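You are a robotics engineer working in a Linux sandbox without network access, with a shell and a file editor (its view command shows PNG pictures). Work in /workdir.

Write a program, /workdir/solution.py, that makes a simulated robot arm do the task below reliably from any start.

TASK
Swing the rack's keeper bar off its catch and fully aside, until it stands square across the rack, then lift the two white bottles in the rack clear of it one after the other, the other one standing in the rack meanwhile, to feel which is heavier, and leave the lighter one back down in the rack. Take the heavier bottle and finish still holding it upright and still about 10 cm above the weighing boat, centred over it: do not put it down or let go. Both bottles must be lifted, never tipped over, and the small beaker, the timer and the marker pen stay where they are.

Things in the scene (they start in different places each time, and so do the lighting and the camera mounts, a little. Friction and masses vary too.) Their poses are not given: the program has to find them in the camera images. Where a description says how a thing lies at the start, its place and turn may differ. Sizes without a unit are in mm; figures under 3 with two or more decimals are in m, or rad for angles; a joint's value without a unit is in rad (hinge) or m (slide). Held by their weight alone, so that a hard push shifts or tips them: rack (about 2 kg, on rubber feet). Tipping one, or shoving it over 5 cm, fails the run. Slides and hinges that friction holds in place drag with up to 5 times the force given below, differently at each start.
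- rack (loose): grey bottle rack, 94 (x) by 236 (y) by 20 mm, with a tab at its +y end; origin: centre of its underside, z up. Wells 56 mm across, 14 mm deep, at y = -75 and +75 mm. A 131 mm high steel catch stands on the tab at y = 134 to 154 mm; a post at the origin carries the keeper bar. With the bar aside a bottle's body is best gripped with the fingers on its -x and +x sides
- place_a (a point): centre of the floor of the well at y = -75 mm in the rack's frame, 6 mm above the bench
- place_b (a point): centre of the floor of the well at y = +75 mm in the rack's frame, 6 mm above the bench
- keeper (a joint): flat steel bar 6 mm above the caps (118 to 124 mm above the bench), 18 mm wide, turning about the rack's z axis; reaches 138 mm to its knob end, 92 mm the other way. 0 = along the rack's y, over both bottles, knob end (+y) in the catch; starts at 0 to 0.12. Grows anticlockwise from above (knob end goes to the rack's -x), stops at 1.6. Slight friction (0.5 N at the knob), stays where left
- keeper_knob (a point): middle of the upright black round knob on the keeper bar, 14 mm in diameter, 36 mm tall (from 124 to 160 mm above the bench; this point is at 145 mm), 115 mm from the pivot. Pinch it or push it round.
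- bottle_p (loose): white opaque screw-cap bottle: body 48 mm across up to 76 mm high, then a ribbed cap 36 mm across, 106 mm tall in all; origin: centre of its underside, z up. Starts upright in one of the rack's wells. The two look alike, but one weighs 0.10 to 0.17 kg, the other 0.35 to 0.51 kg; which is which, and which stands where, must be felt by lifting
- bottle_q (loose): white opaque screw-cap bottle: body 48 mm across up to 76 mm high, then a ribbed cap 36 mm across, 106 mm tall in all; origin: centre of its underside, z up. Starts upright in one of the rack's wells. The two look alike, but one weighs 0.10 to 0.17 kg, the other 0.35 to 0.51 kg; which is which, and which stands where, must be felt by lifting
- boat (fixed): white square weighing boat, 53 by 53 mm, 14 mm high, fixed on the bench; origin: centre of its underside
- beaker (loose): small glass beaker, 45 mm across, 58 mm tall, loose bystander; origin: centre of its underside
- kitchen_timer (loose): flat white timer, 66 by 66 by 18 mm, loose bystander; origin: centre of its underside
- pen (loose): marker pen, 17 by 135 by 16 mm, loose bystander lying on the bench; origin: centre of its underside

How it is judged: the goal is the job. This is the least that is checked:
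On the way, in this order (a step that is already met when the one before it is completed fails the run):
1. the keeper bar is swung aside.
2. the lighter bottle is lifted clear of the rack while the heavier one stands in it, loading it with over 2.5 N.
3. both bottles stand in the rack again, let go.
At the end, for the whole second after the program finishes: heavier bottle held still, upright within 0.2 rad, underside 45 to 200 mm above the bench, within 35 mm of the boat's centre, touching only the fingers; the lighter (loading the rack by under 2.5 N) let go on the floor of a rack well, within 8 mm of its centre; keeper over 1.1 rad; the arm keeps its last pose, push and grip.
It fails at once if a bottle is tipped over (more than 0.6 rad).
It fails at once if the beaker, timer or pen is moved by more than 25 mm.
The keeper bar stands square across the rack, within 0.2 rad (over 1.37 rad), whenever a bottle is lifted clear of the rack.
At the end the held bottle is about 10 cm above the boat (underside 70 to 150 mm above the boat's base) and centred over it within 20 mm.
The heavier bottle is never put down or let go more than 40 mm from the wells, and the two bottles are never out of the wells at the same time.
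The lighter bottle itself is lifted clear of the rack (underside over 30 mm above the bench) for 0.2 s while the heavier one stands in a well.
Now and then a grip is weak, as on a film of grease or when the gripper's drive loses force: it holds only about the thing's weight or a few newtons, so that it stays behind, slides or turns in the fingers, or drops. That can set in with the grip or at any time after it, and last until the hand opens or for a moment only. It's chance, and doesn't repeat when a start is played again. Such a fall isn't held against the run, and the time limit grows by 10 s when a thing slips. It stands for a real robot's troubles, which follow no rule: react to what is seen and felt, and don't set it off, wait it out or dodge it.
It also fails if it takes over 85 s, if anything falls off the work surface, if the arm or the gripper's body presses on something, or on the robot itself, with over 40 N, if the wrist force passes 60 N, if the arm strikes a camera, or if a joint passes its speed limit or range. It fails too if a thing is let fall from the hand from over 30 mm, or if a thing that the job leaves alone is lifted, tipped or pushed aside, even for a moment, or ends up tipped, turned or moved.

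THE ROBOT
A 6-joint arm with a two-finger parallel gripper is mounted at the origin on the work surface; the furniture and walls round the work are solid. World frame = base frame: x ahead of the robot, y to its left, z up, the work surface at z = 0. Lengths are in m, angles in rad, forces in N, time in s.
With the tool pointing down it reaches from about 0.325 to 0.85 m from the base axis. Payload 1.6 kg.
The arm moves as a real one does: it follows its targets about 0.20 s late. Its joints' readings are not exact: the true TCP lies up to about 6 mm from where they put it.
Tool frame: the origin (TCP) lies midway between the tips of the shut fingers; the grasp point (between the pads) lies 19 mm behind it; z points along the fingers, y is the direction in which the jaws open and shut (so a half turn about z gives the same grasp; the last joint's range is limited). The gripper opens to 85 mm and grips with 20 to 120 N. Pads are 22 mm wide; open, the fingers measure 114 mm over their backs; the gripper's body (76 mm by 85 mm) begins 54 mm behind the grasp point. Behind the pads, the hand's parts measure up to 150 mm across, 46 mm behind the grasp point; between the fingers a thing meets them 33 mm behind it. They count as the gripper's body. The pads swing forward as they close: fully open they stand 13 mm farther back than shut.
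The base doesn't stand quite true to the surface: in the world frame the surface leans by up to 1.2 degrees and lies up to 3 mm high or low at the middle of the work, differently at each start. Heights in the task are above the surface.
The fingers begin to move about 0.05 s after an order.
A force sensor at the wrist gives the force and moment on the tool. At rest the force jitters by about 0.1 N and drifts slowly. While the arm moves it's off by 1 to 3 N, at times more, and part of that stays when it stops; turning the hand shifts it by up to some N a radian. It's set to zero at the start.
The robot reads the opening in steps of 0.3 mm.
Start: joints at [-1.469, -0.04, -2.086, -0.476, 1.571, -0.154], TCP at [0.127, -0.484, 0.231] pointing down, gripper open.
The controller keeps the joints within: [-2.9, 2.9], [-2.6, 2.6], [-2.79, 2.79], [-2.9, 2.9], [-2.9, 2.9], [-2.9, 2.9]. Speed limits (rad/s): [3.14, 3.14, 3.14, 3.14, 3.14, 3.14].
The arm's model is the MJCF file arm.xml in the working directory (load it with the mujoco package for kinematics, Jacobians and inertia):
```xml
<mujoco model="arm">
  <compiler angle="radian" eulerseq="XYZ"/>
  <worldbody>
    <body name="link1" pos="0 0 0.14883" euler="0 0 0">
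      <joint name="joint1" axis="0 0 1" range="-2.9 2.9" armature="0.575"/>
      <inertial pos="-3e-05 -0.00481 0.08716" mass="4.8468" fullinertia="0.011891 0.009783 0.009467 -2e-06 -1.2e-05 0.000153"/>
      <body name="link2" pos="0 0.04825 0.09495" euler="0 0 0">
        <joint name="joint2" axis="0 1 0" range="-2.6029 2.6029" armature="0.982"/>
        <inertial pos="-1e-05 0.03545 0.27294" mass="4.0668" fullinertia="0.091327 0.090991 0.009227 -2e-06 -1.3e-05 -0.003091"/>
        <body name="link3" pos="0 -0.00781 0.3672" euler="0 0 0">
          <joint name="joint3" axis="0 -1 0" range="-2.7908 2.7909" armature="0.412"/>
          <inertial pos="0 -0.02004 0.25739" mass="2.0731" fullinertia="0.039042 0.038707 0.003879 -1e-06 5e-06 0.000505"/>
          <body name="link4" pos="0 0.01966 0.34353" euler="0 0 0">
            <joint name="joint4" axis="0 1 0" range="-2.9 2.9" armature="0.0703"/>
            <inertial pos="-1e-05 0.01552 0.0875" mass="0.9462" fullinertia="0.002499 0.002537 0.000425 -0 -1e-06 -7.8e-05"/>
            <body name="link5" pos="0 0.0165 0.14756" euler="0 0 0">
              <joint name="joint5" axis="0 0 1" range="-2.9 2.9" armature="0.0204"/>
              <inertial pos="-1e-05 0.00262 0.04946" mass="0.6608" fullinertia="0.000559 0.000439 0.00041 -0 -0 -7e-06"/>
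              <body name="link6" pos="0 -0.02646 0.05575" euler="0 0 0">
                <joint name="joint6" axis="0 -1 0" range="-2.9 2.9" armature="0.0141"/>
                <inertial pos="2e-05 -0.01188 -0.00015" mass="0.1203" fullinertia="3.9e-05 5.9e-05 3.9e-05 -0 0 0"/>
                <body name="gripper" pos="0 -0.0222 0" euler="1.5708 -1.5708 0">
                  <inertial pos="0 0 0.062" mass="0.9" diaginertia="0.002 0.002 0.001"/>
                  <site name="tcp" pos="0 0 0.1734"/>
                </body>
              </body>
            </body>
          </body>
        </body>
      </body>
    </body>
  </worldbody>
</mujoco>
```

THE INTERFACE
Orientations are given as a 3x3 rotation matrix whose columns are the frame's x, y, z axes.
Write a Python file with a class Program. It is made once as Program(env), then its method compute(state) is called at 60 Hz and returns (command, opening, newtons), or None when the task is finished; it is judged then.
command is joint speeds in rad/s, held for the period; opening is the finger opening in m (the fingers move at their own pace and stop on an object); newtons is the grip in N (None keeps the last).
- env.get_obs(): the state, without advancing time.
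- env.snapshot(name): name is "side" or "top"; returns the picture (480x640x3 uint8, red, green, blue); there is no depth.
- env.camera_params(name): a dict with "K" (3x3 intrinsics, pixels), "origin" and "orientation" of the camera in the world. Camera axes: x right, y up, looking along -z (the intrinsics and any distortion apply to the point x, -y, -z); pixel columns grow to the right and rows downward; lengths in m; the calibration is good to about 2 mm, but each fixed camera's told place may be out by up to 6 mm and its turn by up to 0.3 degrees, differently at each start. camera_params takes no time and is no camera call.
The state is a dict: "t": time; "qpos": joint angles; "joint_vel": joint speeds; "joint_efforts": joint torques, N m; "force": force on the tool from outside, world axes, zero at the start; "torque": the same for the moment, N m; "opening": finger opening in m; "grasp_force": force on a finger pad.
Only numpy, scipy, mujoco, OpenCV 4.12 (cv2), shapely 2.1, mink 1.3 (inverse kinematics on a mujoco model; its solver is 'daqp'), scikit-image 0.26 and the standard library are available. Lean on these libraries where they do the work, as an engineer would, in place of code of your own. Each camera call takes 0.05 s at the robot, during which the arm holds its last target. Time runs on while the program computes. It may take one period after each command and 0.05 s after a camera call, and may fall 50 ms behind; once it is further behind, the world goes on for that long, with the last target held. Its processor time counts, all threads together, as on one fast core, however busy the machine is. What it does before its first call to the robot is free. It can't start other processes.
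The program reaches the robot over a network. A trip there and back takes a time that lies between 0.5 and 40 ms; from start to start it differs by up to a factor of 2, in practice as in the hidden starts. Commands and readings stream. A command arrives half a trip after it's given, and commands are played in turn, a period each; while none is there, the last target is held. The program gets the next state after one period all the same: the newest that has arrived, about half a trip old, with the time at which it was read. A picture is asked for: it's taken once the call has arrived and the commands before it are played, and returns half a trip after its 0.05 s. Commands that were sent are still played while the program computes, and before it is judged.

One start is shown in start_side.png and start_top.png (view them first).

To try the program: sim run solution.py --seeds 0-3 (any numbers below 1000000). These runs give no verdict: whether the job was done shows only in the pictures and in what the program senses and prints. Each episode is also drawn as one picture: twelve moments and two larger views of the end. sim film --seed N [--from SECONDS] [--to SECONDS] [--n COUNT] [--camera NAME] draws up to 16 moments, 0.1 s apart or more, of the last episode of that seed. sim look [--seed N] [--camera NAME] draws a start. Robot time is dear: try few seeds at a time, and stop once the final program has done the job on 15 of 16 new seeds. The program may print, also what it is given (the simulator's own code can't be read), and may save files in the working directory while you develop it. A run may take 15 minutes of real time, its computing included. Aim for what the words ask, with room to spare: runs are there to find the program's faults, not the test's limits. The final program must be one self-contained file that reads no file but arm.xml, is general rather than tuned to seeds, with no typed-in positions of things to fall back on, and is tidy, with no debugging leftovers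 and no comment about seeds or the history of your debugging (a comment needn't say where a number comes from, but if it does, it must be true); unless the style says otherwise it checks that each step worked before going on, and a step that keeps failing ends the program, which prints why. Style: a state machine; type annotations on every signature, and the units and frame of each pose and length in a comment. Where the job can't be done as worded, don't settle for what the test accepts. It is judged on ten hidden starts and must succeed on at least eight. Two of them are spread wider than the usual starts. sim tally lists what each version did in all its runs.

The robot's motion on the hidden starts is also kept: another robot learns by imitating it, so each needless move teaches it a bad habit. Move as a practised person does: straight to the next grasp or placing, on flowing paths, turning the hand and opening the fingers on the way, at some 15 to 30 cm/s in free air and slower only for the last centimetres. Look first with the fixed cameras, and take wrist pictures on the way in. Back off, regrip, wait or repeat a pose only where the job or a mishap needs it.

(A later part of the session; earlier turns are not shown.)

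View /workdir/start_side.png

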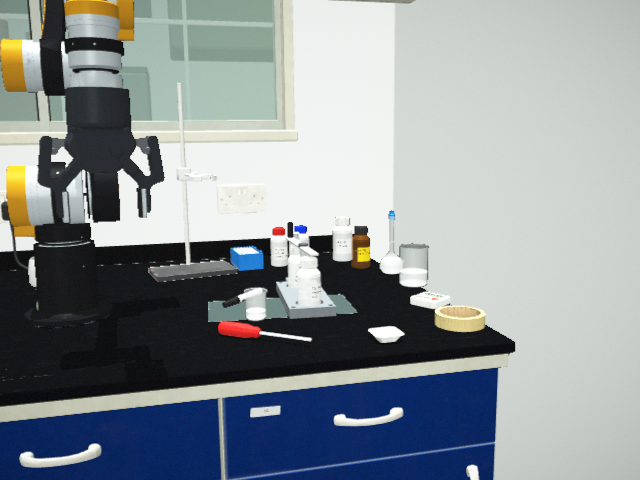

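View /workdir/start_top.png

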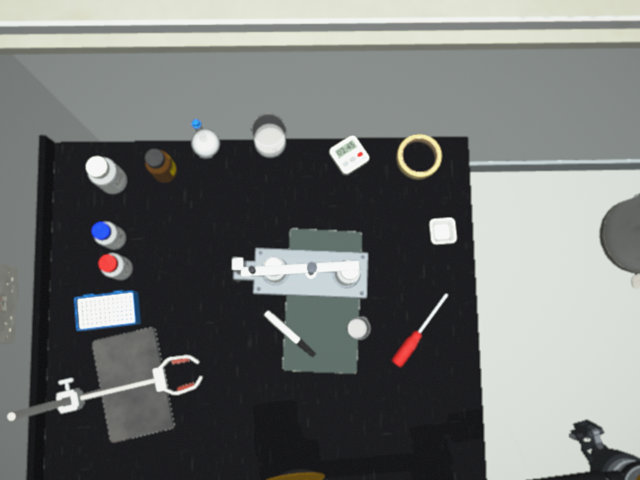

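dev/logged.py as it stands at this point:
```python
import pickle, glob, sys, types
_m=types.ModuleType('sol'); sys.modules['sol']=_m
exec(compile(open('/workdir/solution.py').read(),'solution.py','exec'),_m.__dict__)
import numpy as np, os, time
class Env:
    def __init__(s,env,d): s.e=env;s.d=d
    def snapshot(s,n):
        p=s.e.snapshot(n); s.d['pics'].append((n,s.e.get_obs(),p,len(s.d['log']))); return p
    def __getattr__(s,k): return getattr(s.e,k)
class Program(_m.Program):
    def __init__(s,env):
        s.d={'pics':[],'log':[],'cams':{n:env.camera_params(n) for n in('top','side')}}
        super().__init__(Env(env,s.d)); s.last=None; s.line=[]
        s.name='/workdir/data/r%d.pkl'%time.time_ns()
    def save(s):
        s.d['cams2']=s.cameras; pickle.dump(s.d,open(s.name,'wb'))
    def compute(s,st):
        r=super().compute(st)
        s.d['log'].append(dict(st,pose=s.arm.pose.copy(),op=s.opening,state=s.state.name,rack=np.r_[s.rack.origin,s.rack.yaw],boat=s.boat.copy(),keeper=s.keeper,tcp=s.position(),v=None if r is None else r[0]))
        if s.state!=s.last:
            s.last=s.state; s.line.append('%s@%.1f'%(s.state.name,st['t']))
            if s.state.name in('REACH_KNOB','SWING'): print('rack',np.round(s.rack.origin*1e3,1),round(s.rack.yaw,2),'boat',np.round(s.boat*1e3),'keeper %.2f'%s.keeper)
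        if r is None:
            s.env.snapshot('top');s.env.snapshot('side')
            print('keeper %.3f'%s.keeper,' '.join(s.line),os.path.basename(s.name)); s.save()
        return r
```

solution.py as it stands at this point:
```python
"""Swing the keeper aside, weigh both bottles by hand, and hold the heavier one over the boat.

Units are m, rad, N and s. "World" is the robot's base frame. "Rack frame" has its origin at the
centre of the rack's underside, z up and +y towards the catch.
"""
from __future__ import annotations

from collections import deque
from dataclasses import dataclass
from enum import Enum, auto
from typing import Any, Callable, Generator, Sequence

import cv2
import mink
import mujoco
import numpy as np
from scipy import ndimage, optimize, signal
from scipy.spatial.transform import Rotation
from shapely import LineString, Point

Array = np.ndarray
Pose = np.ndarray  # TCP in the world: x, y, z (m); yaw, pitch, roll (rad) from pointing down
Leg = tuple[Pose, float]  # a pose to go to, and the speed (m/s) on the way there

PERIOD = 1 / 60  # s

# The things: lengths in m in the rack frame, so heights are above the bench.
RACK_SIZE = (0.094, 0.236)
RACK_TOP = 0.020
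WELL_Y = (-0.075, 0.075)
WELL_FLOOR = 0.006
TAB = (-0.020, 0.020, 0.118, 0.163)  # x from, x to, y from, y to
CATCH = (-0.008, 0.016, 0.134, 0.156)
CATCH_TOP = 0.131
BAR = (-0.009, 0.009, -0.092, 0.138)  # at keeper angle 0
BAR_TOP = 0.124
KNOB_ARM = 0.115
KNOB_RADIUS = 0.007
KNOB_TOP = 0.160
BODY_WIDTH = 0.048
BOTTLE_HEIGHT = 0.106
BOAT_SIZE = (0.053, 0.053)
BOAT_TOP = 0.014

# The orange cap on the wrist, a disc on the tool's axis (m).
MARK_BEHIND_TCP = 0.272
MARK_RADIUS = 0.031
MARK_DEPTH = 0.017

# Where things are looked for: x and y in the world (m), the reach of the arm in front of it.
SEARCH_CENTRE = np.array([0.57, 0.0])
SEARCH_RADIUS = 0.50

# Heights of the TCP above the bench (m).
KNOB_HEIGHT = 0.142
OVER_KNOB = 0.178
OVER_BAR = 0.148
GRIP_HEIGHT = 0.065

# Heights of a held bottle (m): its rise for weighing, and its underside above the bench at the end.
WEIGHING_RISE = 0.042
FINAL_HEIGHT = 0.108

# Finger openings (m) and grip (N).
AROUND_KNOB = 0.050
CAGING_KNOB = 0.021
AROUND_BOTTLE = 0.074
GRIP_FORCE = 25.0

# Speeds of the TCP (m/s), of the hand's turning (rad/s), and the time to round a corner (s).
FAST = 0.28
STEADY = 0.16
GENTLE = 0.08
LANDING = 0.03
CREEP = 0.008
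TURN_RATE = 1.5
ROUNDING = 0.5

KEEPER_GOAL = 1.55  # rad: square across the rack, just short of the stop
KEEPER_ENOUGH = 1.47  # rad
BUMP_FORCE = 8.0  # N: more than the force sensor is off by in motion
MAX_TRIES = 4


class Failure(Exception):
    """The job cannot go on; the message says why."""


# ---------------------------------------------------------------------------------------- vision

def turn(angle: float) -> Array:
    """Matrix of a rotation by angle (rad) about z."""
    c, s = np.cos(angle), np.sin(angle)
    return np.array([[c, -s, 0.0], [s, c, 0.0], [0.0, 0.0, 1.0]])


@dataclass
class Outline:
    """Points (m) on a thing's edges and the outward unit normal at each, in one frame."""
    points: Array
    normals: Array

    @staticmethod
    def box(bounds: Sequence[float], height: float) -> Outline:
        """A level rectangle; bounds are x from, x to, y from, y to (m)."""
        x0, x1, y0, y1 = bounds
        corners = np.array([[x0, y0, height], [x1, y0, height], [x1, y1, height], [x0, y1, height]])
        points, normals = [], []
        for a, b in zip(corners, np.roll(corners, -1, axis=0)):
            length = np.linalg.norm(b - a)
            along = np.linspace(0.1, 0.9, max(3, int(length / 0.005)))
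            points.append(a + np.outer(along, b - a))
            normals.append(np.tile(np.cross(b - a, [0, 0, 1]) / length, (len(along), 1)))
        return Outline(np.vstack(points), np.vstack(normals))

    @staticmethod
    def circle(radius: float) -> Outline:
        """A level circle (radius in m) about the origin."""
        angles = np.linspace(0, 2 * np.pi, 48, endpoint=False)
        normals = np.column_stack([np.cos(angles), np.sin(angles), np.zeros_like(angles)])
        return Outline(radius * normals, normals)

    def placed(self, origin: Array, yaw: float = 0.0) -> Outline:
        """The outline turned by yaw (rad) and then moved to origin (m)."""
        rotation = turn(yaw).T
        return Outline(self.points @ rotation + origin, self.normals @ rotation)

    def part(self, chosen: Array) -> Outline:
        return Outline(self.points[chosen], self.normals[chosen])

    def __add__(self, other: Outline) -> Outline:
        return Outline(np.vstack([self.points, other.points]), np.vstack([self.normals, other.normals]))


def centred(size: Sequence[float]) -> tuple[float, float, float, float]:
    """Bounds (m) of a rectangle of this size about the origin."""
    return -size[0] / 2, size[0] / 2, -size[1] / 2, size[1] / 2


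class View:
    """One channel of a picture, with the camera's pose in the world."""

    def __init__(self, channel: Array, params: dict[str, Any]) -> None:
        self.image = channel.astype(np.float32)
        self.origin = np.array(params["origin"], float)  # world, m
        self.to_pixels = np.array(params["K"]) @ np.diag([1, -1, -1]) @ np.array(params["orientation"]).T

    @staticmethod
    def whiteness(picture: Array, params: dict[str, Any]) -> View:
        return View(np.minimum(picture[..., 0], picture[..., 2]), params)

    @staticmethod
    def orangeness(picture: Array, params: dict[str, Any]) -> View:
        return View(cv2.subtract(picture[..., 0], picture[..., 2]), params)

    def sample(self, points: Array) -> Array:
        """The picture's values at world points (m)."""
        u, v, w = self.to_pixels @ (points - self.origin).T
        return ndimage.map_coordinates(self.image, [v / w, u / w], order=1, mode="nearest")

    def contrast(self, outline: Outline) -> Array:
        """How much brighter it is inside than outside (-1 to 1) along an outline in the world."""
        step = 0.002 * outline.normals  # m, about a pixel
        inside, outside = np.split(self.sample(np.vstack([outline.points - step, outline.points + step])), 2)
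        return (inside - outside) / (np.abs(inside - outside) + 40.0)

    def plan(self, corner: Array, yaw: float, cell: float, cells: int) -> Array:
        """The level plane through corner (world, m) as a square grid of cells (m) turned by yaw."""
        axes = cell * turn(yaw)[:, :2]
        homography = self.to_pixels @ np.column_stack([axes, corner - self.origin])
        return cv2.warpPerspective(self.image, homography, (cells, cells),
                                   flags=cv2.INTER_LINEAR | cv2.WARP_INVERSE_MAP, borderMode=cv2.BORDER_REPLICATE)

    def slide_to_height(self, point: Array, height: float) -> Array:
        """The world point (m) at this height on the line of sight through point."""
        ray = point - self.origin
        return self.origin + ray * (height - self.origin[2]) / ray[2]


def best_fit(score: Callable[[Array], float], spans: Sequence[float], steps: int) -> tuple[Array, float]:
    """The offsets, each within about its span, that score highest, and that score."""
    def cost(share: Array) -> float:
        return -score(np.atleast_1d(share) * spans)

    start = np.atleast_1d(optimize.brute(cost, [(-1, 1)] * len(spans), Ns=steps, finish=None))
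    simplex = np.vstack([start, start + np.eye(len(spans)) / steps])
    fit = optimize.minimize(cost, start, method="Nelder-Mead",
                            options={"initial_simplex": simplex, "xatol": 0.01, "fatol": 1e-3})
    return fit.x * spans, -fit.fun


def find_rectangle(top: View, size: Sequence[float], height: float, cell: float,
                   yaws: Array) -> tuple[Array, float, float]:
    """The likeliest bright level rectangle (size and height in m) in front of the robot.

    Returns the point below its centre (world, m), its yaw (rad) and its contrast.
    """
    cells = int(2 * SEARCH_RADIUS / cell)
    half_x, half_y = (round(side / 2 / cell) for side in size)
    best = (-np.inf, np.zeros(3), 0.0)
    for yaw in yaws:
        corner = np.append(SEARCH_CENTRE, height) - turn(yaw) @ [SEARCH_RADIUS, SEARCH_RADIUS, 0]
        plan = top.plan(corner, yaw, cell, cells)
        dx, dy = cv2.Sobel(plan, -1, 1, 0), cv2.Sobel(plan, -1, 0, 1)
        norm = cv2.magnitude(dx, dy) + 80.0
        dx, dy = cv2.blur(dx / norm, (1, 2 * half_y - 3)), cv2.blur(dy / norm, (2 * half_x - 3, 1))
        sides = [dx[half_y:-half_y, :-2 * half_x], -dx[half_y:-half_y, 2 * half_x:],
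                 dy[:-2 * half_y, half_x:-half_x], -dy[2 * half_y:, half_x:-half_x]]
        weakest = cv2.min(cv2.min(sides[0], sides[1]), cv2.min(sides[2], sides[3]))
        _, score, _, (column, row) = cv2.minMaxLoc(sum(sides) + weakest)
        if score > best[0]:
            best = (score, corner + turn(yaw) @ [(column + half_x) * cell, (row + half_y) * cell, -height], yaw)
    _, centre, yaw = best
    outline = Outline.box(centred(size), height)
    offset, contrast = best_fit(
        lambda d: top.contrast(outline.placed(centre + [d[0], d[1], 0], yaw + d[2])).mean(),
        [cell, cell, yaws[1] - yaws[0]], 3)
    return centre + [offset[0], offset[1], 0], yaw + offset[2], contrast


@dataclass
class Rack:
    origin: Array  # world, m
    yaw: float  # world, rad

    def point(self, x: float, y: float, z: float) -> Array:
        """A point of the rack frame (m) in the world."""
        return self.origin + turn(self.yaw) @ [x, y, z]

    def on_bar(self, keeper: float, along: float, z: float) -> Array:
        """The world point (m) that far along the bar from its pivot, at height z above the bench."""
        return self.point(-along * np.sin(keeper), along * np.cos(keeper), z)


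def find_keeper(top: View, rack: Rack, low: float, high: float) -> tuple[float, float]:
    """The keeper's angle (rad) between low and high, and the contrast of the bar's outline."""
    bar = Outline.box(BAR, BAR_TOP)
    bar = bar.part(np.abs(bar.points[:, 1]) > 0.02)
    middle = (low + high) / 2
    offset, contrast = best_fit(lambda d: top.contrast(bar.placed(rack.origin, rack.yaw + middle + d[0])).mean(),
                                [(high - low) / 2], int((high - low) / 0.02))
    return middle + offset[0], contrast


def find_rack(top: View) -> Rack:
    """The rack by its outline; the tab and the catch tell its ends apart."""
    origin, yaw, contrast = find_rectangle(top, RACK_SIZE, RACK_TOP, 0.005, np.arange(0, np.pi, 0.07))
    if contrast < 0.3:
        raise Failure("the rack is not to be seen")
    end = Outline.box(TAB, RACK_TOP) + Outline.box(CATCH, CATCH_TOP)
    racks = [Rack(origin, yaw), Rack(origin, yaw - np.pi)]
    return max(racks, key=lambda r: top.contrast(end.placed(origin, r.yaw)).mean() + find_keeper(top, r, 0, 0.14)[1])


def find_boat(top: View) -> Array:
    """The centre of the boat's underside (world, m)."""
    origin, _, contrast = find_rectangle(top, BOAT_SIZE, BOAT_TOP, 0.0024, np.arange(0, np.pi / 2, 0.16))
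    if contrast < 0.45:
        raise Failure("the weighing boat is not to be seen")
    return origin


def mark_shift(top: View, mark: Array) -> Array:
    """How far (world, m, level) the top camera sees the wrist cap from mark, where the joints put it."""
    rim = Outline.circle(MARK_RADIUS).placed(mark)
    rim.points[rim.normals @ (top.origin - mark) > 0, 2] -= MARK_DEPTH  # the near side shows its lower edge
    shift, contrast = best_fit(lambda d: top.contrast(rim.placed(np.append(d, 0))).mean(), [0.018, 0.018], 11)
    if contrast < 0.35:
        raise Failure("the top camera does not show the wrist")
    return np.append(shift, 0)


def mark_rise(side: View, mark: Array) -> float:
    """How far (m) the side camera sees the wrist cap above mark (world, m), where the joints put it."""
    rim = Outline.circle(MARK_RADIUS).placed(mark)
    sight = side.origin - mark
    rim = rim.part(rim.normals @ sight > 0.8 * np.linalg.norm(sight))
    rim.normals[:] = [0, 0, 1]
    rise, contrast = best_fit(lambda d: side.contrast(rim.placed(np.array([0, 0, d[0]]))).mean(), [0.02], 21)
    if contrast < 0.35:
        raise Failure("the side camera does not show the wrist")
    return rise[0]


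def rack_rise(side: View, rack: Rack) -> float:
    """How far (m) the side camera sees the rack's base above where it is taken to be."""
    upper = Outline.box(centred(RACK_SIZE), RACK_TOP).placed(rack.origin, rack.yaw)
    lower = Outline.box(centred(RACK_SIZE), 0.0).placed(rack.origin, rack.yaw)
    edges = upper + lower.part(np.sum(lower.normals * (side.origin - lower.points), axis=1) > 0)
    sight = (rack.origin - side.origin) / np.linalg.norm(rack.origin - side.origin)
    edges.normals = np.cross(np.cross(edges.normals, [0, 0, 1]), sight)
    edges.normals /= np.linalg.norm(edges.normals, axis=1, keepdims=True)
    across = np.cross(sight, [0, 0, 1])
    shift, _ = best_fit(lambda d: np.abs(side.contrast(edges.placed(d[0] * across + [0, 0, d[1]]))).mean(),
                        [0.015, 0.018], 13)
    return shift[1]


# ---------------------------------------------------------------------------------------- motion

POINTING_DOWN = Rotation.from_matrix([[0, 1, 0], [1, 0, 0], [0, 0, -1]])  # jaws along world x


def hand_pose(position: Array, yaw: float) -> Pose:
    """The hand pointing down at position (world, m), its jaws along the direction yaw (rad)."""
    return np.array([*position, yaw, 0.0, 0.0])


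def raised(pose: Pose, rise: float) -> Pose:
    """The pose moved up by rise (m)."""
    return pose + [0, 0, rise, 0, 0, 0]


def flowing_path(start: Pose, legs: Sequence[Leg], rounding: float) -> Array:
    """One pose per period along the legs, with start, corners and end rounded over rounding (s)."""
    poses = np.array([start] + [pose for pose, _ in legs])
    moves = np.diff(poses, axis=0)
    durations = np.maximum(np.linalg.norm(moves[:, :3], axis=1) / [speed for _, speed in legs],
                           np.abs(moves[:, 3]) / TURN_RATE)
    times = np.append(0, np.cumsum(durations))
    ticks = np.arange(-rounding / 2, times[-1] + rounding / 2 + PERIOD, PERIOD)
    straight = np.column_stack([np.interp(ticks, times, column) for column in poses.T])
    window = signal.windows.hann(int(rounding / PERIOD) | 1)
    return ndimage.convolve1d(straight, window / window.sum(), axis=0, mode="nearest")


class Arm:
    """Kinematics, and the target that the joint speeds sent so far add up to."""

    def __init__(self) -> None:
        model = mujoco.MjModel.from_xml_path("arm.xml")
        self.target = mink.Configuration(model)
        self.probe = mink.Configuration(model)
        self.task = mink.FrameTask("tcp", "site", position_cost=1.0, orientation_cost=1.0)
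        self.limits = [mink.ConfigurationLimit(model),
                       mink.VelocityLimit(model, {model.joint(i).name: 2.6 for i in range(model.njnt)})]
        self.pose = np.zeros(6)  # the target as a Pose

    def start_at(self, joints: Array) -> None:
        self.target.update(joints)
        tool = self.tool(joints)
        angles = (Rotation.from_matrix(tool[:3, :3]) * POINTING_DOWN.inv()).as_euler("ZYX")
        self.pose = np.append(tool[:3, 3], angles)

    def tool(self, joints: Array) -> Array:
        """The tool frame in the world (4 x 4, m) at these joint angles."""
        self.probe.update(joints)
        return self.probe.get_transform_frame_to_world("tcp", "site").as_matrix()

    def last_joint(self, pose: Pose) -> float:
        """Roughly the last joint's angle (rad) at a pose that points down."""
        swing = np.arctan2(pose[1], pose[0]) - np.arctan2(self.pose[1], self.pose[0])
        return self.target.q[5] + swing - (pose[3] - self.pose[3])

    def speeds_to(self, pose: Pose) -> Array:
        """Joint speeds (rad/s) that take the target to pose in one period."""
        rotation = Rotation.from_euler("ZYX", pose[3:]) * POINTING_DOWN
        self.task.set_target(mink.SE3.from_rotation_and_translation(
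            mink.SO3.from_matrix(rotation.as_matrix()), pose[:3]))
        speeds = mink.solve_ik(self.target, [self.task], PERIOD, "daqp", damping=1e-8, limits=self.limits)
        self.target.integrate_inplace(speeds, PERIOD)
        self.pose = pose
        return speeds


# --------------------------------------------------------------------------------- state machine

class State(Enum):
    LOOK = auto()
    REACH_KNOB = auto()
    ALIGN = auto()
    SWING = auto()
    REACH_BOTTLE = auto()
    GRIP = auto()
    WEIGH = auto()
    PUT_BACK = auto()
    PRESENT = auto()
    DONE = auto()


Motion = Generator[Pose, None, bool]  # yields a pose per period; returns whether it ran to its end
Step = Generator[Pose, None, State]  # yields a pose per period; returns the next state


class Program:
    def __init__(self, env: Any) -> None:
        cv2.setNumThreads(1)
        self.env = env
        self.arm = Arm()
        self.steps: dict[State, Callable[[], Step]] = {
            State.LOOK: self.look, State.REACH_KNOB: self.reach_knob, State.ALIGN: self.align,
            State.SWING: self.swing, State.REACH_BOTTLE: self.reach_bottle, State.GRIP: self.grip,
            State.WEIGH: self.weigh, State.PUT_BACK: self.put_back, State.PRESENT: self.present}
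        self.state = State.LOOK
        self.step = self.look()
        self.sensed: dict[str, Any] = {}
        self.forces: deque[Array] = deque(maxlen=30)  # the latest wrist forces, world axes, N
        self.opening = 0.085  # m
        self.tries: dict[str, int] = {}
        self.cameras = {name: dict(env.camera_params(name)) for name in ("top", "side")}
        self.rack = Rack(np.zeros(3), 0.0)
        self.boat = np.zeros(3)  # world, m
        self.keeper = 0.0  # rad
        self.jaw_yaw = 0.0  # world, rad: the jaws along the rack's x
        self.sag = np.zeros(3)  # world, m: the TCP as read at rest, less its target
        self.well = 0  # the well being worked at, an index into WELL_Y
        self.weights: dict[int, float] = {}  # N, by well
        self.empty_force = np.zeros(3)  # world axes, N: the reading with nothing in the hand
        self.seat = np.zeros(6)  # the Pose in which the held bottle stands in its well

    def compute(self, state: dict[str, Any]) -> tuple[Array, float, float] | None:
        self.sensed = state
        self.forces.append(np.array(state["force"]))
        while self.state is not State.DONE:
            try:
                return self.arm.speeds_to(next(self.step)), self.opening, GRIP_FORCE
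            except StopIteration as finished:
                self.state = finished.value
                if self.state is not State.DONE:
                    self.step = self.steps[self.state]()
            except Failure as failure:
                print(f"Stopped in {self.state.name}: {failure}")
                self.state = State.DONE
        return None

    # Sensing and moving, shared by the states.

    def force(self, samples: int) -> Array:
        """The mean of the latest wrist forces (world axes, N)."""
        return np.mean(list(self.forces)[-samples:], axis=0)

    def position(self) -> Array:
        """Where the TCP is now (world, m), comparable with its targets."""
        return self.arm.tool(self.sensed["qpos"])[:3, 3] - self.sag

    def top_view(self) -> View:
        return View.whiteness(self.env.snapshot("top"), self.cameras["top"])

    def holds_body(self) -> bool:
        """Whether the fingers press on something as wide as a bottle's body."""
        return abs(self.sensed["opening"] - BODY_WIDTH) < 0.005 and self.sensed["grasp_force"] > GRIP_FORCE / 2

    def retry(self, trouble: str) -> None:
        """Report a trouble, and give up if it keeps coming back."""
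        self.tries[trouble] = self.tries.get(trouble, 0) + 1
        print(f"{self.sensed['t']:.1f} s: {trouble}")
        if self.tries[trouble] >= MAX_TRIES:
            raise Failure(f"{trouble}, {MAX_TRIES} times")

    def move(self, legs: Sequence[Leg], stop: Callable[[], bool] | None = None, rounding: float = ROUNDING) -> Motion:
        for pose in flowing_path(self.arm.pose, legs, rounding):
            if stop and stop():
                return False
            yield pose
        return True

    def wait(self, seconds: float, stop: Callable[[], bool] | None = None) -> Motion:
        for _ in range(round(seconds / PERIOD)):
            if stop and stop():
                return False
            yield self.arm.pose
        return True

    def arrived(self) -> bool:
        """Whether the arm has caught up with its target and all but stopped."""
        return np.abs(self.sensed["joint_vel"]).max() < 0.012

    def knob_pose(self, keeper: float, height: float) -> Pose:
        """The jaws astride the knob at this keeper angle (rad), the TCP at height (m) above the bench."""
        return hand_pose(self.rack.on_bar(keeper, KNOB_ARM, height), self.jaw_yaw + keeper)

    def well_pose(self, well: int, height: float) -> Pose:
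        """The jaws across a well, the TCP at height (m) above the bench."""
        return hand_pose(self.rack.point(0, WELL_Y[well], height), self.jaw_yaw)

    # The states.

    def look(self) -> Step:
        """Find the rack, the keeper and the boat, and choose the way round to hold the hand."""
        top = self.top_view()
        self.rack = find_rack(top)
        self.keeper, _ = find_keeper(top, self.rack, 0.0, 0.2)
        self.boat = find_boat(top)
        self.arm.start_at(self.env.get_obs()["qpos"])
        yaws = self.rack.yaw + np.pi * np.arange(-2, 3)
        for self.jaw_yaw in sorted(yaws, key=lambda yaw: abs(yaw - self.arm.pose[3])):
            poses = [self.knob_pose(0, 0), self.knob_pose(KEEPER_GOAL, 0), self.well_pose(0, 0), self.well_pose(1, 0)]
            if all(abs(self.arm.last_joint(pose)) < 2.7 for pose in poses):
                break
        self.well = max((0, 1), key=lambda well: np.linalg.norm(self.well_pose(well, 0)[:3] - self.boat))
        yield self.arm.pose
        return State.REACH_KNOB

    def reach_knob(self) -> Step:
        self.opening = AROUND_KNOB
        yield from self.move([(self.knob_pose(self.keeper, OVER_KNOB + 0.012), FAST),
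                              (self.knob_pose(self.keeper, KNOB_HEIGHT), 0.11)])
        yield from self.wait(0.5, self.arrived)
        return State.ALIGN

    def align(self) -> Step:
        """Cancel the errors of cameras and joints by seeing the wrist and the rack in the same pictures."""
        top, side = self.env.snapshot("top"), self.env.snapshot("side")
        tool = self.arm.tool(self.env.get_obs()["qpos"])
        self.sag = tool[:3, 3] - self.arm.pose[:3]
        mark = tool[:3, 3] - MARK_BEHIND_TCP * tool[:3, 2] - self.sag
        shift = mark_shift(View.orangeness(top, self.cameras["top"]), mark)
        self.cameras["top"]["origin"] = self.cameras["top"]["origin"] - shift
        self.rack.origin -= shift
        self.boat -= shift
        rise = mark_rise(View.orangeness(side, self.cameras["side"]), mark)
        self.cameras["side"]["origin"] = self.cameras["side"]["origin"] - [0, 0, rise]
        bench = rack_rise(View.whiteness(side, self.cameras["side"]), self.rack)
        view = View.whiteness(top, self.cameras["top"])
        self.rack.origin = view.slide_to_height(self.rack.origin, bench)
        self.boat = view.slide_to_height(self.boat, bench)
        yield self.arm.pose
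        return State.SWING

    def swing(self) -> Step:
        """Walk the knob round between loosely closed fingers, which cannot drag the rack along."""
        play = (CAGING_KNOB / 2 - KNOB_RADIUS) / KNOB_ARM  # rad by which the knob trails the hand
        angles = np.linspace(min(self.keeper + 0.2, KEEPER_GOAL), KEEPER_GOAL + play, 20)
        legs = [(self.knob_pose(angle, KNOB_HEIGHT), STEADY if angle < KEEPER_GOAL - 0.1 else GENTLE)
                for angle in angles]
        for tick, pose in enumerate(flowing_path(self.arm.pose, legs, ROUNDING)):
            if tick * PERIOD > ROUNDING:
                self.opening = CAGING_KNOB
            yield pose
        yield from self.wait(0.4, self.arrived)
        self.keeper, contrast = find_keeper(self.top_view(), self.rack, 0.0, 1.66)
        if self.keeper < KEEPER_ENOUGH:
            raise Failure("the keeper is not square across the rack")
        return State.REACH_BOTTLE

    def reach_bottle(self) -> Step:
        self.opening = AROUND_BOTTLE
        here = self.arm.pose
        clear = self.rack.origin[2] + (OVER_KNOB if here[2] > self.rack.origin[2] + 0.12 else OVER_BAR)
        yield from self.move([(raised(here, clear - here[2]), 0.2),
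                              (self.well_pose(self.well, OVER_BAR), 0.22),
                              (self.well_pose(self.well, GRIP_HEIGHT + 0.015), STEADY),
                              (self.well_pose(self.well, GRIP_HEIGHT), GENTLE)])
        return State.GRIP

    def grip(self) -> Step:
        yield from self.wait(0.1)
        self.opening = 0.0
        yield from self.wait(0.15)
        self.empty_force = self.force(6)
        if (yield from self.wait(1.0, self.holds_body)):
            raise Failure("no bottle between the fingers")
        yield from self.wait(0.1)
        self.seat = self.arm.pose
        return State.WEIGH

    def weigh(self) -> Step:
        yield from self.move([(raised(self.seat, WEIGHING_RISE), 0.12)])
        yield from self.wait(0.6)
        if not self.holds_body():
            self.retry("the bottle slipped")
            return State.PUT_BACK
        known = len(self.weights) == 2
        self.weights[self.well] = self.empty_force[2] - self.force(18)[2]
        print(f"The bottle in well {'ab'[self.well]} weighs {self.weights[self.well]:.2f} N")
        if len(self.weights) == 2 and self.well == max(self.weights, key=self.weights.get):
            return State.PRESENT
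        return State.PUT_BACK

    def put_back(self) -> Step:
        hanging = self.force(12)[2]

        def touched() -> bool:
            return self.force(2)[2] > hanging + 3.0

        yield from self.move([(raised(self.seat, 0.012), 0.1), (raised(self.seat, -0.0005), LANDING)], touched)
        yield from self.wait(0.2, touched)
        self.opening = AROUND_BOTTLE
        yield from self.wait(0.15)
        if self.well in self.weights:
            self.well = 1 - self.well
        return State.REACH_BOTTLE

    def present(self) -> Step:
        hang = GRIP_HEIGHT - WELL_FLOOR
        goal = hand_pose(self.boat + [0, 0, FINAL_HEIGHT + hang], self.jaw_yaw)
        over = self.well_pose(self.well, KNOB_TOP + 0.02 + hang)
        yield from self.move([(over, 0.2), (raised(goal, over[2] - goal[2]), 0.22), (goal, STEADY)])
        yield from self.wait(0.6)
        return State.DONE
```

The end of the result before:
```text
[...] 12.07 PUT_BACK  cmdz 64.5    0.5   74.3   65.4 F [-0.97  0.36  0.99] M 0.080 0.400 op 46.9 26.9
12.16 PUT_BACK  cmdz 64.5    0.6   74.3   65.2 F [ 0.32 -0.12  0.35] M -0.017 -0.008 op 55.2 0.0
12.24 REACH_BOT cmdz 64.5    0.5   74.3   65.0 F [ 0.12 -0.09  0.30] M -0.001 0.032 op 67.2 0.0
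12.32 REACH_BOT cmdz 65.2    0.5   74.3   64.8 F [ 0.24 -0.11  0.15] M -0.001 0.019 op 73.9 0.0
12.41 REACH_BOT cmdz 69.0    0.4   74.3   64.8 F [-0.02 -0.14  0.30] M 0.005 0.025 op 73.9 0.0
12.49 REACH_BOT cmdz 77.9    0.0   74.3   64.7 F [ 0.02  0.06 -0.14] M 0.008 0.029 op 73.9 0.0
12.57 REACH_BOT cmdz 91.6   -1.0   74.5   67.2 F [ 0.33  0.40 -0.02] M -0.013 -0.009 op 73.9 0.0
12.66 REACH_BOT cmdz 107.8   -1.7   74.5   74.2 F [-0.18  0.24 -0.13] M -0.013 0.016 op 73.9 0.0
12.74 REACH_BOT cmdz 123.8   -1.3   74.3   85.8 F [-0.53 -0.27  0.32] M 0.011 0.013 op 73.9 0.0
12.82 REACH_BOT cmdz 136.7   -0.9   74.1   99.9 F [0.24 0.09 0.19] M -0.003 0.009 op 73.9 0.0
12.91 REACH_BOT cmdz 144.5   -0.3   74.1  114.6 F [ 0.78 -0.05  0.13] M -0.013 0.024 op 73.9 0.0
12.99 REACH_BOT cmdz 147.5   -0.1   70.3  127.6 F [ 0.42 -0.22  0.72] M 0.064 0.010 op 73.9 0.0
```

```bash
cd /workdir; python - <<'E'
s=open('solution.py').read()
i=s.index("    def reach_knob(self)");j=s.index("    def align(self)")
k=s.index("    def swing(self)")
s=s[:k]+'''    def swing(self) -> Step:
        """Walk the knob round between loosely closed fingers, which cannot drag the rack along."""
        play = (CAGING_KNOB / 2 - KNOB_RADIUS) / KNOB_ARM  # rad by which the knob trails the hand
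        angles = np.linspace(min(self.keeper + 0.2, KEEPER_GOAL), KEEPER_GOAL + play, 20)
        legs = [(self.knob_pose(angle, KNOB_HEIGHT), STEADY if angle < KEEPER_GOAL - 0.1 else GENTLE)
                for angle in angles]
        for tick, pose in enumerate(flowing_path(self.arm.pose, legs, ROUNDING)):
            if tick * PERIOD > ROUNDING:
                self.opening = CAGING_KNOB
            yield pose
        yield from self.wait(0.15)
        self.opening = AROUND_KNOB
        self.keeper, _ = find_keeper(self.top_view(), self.rack, 0.0, 1.66)
        if self.keeper < KEEPER_ENOUGH:
            self.retry("the keeper is not square across the rack")
            yield from self.move([(self.knob_pose(KEEPER_GOAL, OVER_KNOB), STEADY)])
            return State.REACH_KNOB
        return State.REACH_BOTTLE

    def reach_bottle(self) -> Step:
        """Go astride the bottle's body, over the knob or the bar if the hand is not at its well yet."""
        self.opening = AROUND_BOTTLE
        here, goal = self.arm.pose, self.well_pose(self.well, GRIP_HEIGHT)
        legs = [(raised(goal, 0.015), STEADY), (goal, GENTLE)]
        if np.linalg.norm(here[:2] - goal[:2]) > 0.01:
            height = here[2] - self.rack.origin[2]
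            clear = OVER_KNOB if height > BAR_TOP else OVER_BAR
            legs[:0] = [(raised(here, max(clear - height, 0.001)), 0.2), (self.well_pose(self.well, OVER_BAR), 0.22)]
        elif here[2] < goal[2] + 0.02:
            del legs[0]
        if not (yield from self.move(legs, self.bump_guard())):
            self.retry("the hand bumped into something")
            yield from self.move([(raised(self.halted(), 0.03), STEADY)], rounding=0.1)
            return State.REACH_BOTTLE
        return State.GRIP

    def grip(self) -> Step:
        yield from self.wait(0.1)
        self.opening = 0.0
        yield from self.wait(0.15)
        self.empty_force = self.force(6)
        if (yield from self.wait(0.6, self.holds_body)):
            self.retry("the grip is not firm on the bottle's body")
            self.opening = AROUND_BOTTLE
            yield from self.wait(0.4)
            return State.REACH_BOTTLE
        self.seat = self.arm.pose
        return State.WEIGH

    def weigh(self) -> Step:
        if not ((yield from self.move([(raised(self.seat, WEIGHING_RISE), 0.12)], self.slipping))
                and (yield from self.wait(0.6, self.slipping))):
            return State.RECOVER
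        self.weights[self.well] = self.empty_force[2] - self.force(18)[2]
        print(f"The bottle in well {'ab'[self.well]} weighs {self.weights[self.well]:.2f} N")
        if len(self.weights) == 2 and self.well == max(self.weights, key=self.weights.get):
            return State.PRESENT
        return State.PUT_BACK

    def put_back(self) -> Step:
        yield from self.lower(BODY_OVERLAP)
        self.well = 1 - self.well
        return State.REACH_BOTTLE

    def lower(self, slid: float) -> Motion:
        """Stand the bottle in its well and let go; it may hang up to slid (m) lower than it was gripped."""
        hanging = self.force(12)[2]

        def touched() -> bool:
            return self.force(2)[2] > hanging + 3.0

        legs = [(raised(self.seat, -0.0005), LANDING)]
        if self.arm.pose[2] > self.seat[2] + slid:
            legs.insert(0, (raised(self.seat, slid), 0.1))
        if not (yield from self.move(legs, touched)):
            self.opening = AROUND_BOTTLE
            yield from self.move([(self.halted(), FAST)], rounding=0.05)
        yield from self.wait(0.2, touched)
        self.opening = AROUND_BOTTLE
        yield from self.wait(0.1)
        return True

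    def present(self) -> Step:
        goal = hand_pose(self.boat + [0, 0, FINAL_HEIGHT + HANG], self.jaw_yaw)
        if not ((yield from self.move(self.carry_legs(goal, 0.0), self.slipping))
                and (yield from self.wait(0.6, self.slipping))):
            return State.RECOVER
        return State.DONE

    def recover(self) -> Step:
        self.retry("the bottle slipped")
        yield from self.wait(0.35)
        weight = self.empty_force[2] - self.force(6)[2]
        at_well = np.linalg.norm(self.arm.pose[:2] - self.seat[:2]) < 0.01
        if self.sensed["opening"] > 0.025 and (weight > 0.6 or not at_well):
            if not at_well:
                yield from self.move(self.carry_legs(raised(self.seat, WEIGHING_RISE + CAP_OVERLAP), CAP_OVERLAP))
            yield from self.lower(CAP_OVERLAP)
        elif not at_well:
            yield from self.wait(1.0)
            raise Failure("the bottle fell")
        self.opening = AROUND_BOTTLE
        yield from self.wait(0.4)
        return State.REACH_BOTTLE
'''
s=s.replace('''    def retry(self''','''    def slipping(self) -> bool:
        return not self.holds_body()

    def bump_guard(self) -> Callable[[], bool]:
        """A test for something pushing the hand up, from now on."""
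        level = self.force(3)[2]
        return lambda: self.force(2)[2] > max(level, self.force(30)[2]) + BUMP_FORCE

    def halted(self) -> Pose:
        """The pose that the lagging arm has really got to."""
        return np.append(self.position(), self.arm.pose[3:])

    def retry(self''')
s=s.replace('''    # The states.
''','''    def carry_legs(self, goal: Pose, slid: float) -> list[Leg]:
        """A straight way to goal that takes the held bottle over whatever of the rack is in between.

        slid (m) is how much lower than at first the bottle may hang.
        """
        rack, here = self.rack, self.arm.pose
        track = LineString([here[:2], goal[:2]])
        things = [(LineString([rack.on_bar(self.keeper, end, 0)[:2] for end in BAR[2:]]), BAR[1], CATCH_TOP),
                  (Point(rack.on_bar(self.keeper, KNOB_ARM, 0)[:2]), KNOB_RADIUS, KNOB_TOP),
                  (Point(rack.point(0, CATCH[3] - 0.01, 0)[:2]), 0.015, CATCH_TOP),
                  (Point(rack.point(0, WELL_Y[1 - self.well], 0)[:2]), BODY_WIDTH / 2, WELL_FLOOR + BOTTLE_HEIGHT)]
        shares, top = [], 0.0
        for shape, radius, height in things:
            crossing = track.intersection(shape.buffer(radius + BODY_WIDTH / 2 + CLEARANCE))
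            if not crossing.is_empty:
                shares += [track.project(Point(end), normalized=True) for end in crossing.coords]
                top = max(top, height)
        if not shares:
            shares, top = [0.25, 0.75], BEAKER_HEIGHT + CLEARANCE
        legs = []
        for share in (min(shares), max(shares)):
            pose = here + share * (goal - here)
            pose[2] = max(pose[2], rack.origin[2] + top + CLEARANCE + HANG + slid)
            legs.append((pose, 0.22))
        return legs + [(goal, STEADY)]

    # The states.
''')
s=s.replace("    PRESENT = auto()\n","    PRESENT = auto()\n    RECOVER = auto()\n").replace("State.PRESENT: self.present}","State.PRESENT: self.present,\n            State.RECOVER: self.recover}")
s=s.replace("BOAT_TOP = 0.014\n","BOAT_TOP = 0.014\nBEAKER_HEIGHT = 0.058\n")
s=s.replace("FINAL_HEIGHT = 0.108\n","FINAL_HEIGHT = 0.108\nHANG = GRIP_HEIGHT - WELL_FLOOR  # from the TCP down to its underside\nBODY_OVERLAP = 0.014  # how far it can slide before the pads leave its body\nCAP_OVERLAP = 0.044  # and before they leave its cap\nCLEARANCE = 0.018  # kept between it and the things it passes\n")
open('solution.py','w').write(s)
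E
sim run dev/logged.py --seeds 44,11,8,20 ; sim run dev/logged.py --seeds 2-5
```

```text
seed 44: stopped at 8.58 s: the arm or the gripper's body pressed on something with over 40 N (arm wrist1 on retort_stand_c0) (8.58 s, 0.17 s of it while the program computed)
  peaks (forces smoothed over 0.04 s; joint_speed as a share of its limit): {'wrist_N': 1.93, 'joint_speed': 0.57}
  printed:
    rack [489.5 140.5   0. ] 0.69 boat [ 612. -315.    0.] keeper 0.09
    rack [483.3 139.5  -8.6] 0.69 boat [ 607. -318.   -9.] keeper 0.09
seed 11: ran (20.67 s, 0.3 s of it while the program computed)
  peaks (forces smoothed over 0.04 s; joint_speed as a share of its limit): {'wrist_N': 4.93, 'joint_speed': 0.47}
  printed:
    rack [453.7  95.7   0. ] -0.46 boat [ 597. -337.    0.] keeper 0.02
    rack [458.6  94.4  -7.4] -0.46 boat [ 603. -341.   -7.] keeper 0.02
    The bottle in well b weighs 1.00 N
    The bottle in well a weighs 4.22 N
    keeper 1.554 LOOK@0.0 REACH_KNOB@0.4 ALIGN@4.3 SWING@4.5 REACH_BOTTLE@6.4 GRIP@8.8 WEIGH@9.1 PUT_BACK@10.6 REACH_BOTTLE@12.0 GRIP@14.2 WEIGH@14.6 PRESENT@16.1 DONE@19.3 r1799218532652651409.pkl
seed 8: stopped at 8.86 s: the arm or the gripper's body pressed on something with over 40 N (arm wrist1 on retort_stand_c0) (8.86 s, 0.44 s of it while the program computed)
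  peaks (forces smoothed over 0.04 s; joint_speed as a share of its limit): {'wrist_N': 4.77, 'joint_speed': 0.55}
  printed:
    rack [560.1 170.2   0. ] 0.58 boat [ 613. -309.    0.] keeper 0.06
    rack [559.1 168.1  -7. ] 0.58 boat [ 613. -313.   -7.] keeper 0.06
seed 20: ran (20.74 s, 0.59 s of it while the program computed)
  peaks (forces smoothed over 0.04 s; joint_speed as a share of its limit): {'wrist_N': 4.5, 'joint_speed': 0.53}
  printed:
    rack [610.3  93.5   0. ] 0.31 boat [ 401. -225.    0.] keeper 0.02
    rack [609.8  96.   -3. ] 0.31 boat [ 400. -223.   -3.] keeper 0.02
    The bottle in well b weighs 1.48 N
    The bottle in well a weighs 3.68 N
    keeper 1.594 LOOK@0.1 REACH_KNOB@0.5 ALIGN@4.6 SWING@4.8 REACH_BOTTLE@6.7 GRIP@9.1 WEIGH@9.4 PUT_BACK@10.9 REACH_BOTTLE@12.3 GRIP@14.5 WEIGH@14.9 PRESENT@16.4 DONE@19.2 r1799218532257970779.pkl
seed 8 drawn, picture: /workdir/pics/film_8_8.png
seed 11 drawn, picture: /workdir/pics/film_8_11.png
seed 20 drawn, picture: /workdir/pics/film_8_20.png
seed 44 drawn, picture: /workdir/pics/film_8_44.png
4 run
seed 2: ran (32.57 s, 0.41 s of it while the program computed)
  peaks (forces smoothed over 0.04 s; joint_speed as a share of its limit): {'wrist_N': 16.15, 'joint_speed': 0.52}
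  printed:
    rack [542.9  34.8   0. ] -0.2 boat [ 596. -166.    0.] keeper 0.01
    rack [533.9  30.   -4.4] -0.2 boat [ 587. -171.   -4.] keeper 0.01
    The bottle in well b weighs 4.08 N
    The bottle in well a weighs 1.39 N
    20.8 s: the bottle slipped
    24.1 s: the bottle slipped
    The bottle in well b weighs 3.47 N
    keeper 1.539 LOOK@0.0 REACH_KNOB@0.4 ALIGN@4.3 SWING@4.5 REACH_BOTTLE@6.4 GRIP@8.8 WEIGH@9.2 PUT_BACK@10.7 REACH_BOTTLE@12.1 GRIP@14.3 WEIGH@14.6 PUT_BACK@16.1 REACH_BOTTLE@17.5 GRIP@19.8 WEIGH@20.1 RECOVER@20.8 REACH_BOTTLE@22.4 GRIP@23.3 WEIGH@23.7 RECOVER@24.1 REACH_BOTTLE@25.6 GRIP@26.4 WEIGH@26.7 PRESENT@28.2 DONE@31.1 r1799218658939022937.pkl
seed 3: ran (32.97 s, 0.42 s of it while the program computed)
  peaks (forces smoothed over 0.04 s; joint_speed as a share of its limit): {'wrist_N': 13.04, 'joint_speed': 0.56}
  printed:
    rack [473.2  47.3   0. ] -0.03 boat [ 610. -173.    0.] keeper 0.10
    rack [471.1  49.5  -6.2] -0.03 boat [ 609. -172.   -6.] keeper 0.10
    9.6 s: the bottle slipped
    The bottle in well b weighs 4.31 N
    The bottle in well a weighs 1.16 N
    23.8 s: the bottle slipped
    The bottle in well b weighs 4.14 N
    keeper 1.564 LOOK@0.0 REACH_KNOB@0.4 ALIGN@4.3 SWING@4.4 REACH_BOTTLE@6.2 GRIP@8.7 WEIGH@9.0 RECOVER@9.6 REACH_BOTTLE@11.2 GRIP@12.0 WEIGH@12.3 PUT_BACK@13.8 REACH_BOTTLE@15.2 GRIP@17.4 WEIGH@17.8 PUT_BACK@19.2 REACH_BOTTLE@20.6 GRIP@22.9 WEIGH@23.2 RECOVER@23.8 REACH_BOTTLE@25.6 GRIP@26.4 WEIGH@26.7 PRESENT@28.2 DONE@31.5 r1799218652312443253.pkl
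seed 4: ran (26.16 s, 0.25 s of it while the program computed)
  peaks (forces smoothed over 0.04 s; joint_speed as a share of its limit): {'wrist_N': 5.24, 'joint_speed': 0.51}
  printed:
    rack [595.7  -9.6   0. ] -0.25 boat [ 540. -278.    0.] keeper 0.02
    rack [599.  -12.8  -4.1] -0.25 boat [ 544. -282.   -4.] keeper 0.02
    The bottle in well b weighs 4.35 N
    The bottle in well a weighs 0.91 N
    The bottle in well b weighs 4.02 N
    keeper 1.539 LOOK@0.0 REACH_KNOB@0.3 ALIGN@4.2 SWING@4.4 REACH_BOTTLE@6.3 GRIP@8.7 WEIGH@9.0 PUT_BACK@10.5 REACH_BOTTLE@11.9 GRIP@14.1 WEIGH@14.5 PUT_BACK@15.9 REACH_BOTTLE@17.4 GRIP@19.6 WEIGH@19.9 PRESENT@21.4 DONE@24.8 r1799218656213957049.pkl
seed 5: ran (25.15 s, 0.32 s of it while the program computed)
  peaks (forces smoothed over 0.04 s; joint_speed as a share of its limit): {'wrist_N': 13.35, 'joint_speed': 0.5}
  printed:
    rack [553.8 167.3   0. ] -0.17 boat [ 520. -160.    0.] keeper -0.00
    rack [552.1 165.8  -6.1] -0.17 boat [ 518. -163.   -6.] keeper -0.00
    10.6 s: the bottle slipped
    The bottle in well b weighs 1.54 N
    The bottle in well a weighs 4.53 N
    keeper 1.544 LOOK@0.0 REACH_KNOB@0.4 ALIGN@4.7 SWING@4.8 REACH_BOTTLE@6.8 GRIP@9.2 WEIGH@9.5 RECOVER@10.6 REACH_BOTTLE@13.4 GRIP@14.0 WEIGH@14.3 PUT_BACK@15.8 REACH_BOTTLE@17.2 GRIP@19.5 WEIGH@19.8 PRESENT@21.3 DONE@23.7 r1799218659318626821.pkl
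seed 2 drawn, picture: /workdir/pics/film_12_2.png
seed 3 drawn, picture: /workdir/pics/film_12_3.png
seed 4 drawn, picture: /workdir/pics/film_12_4.png
seed 5 drawn, picture: /workdir/pics/film_12_5.png
4 run
```

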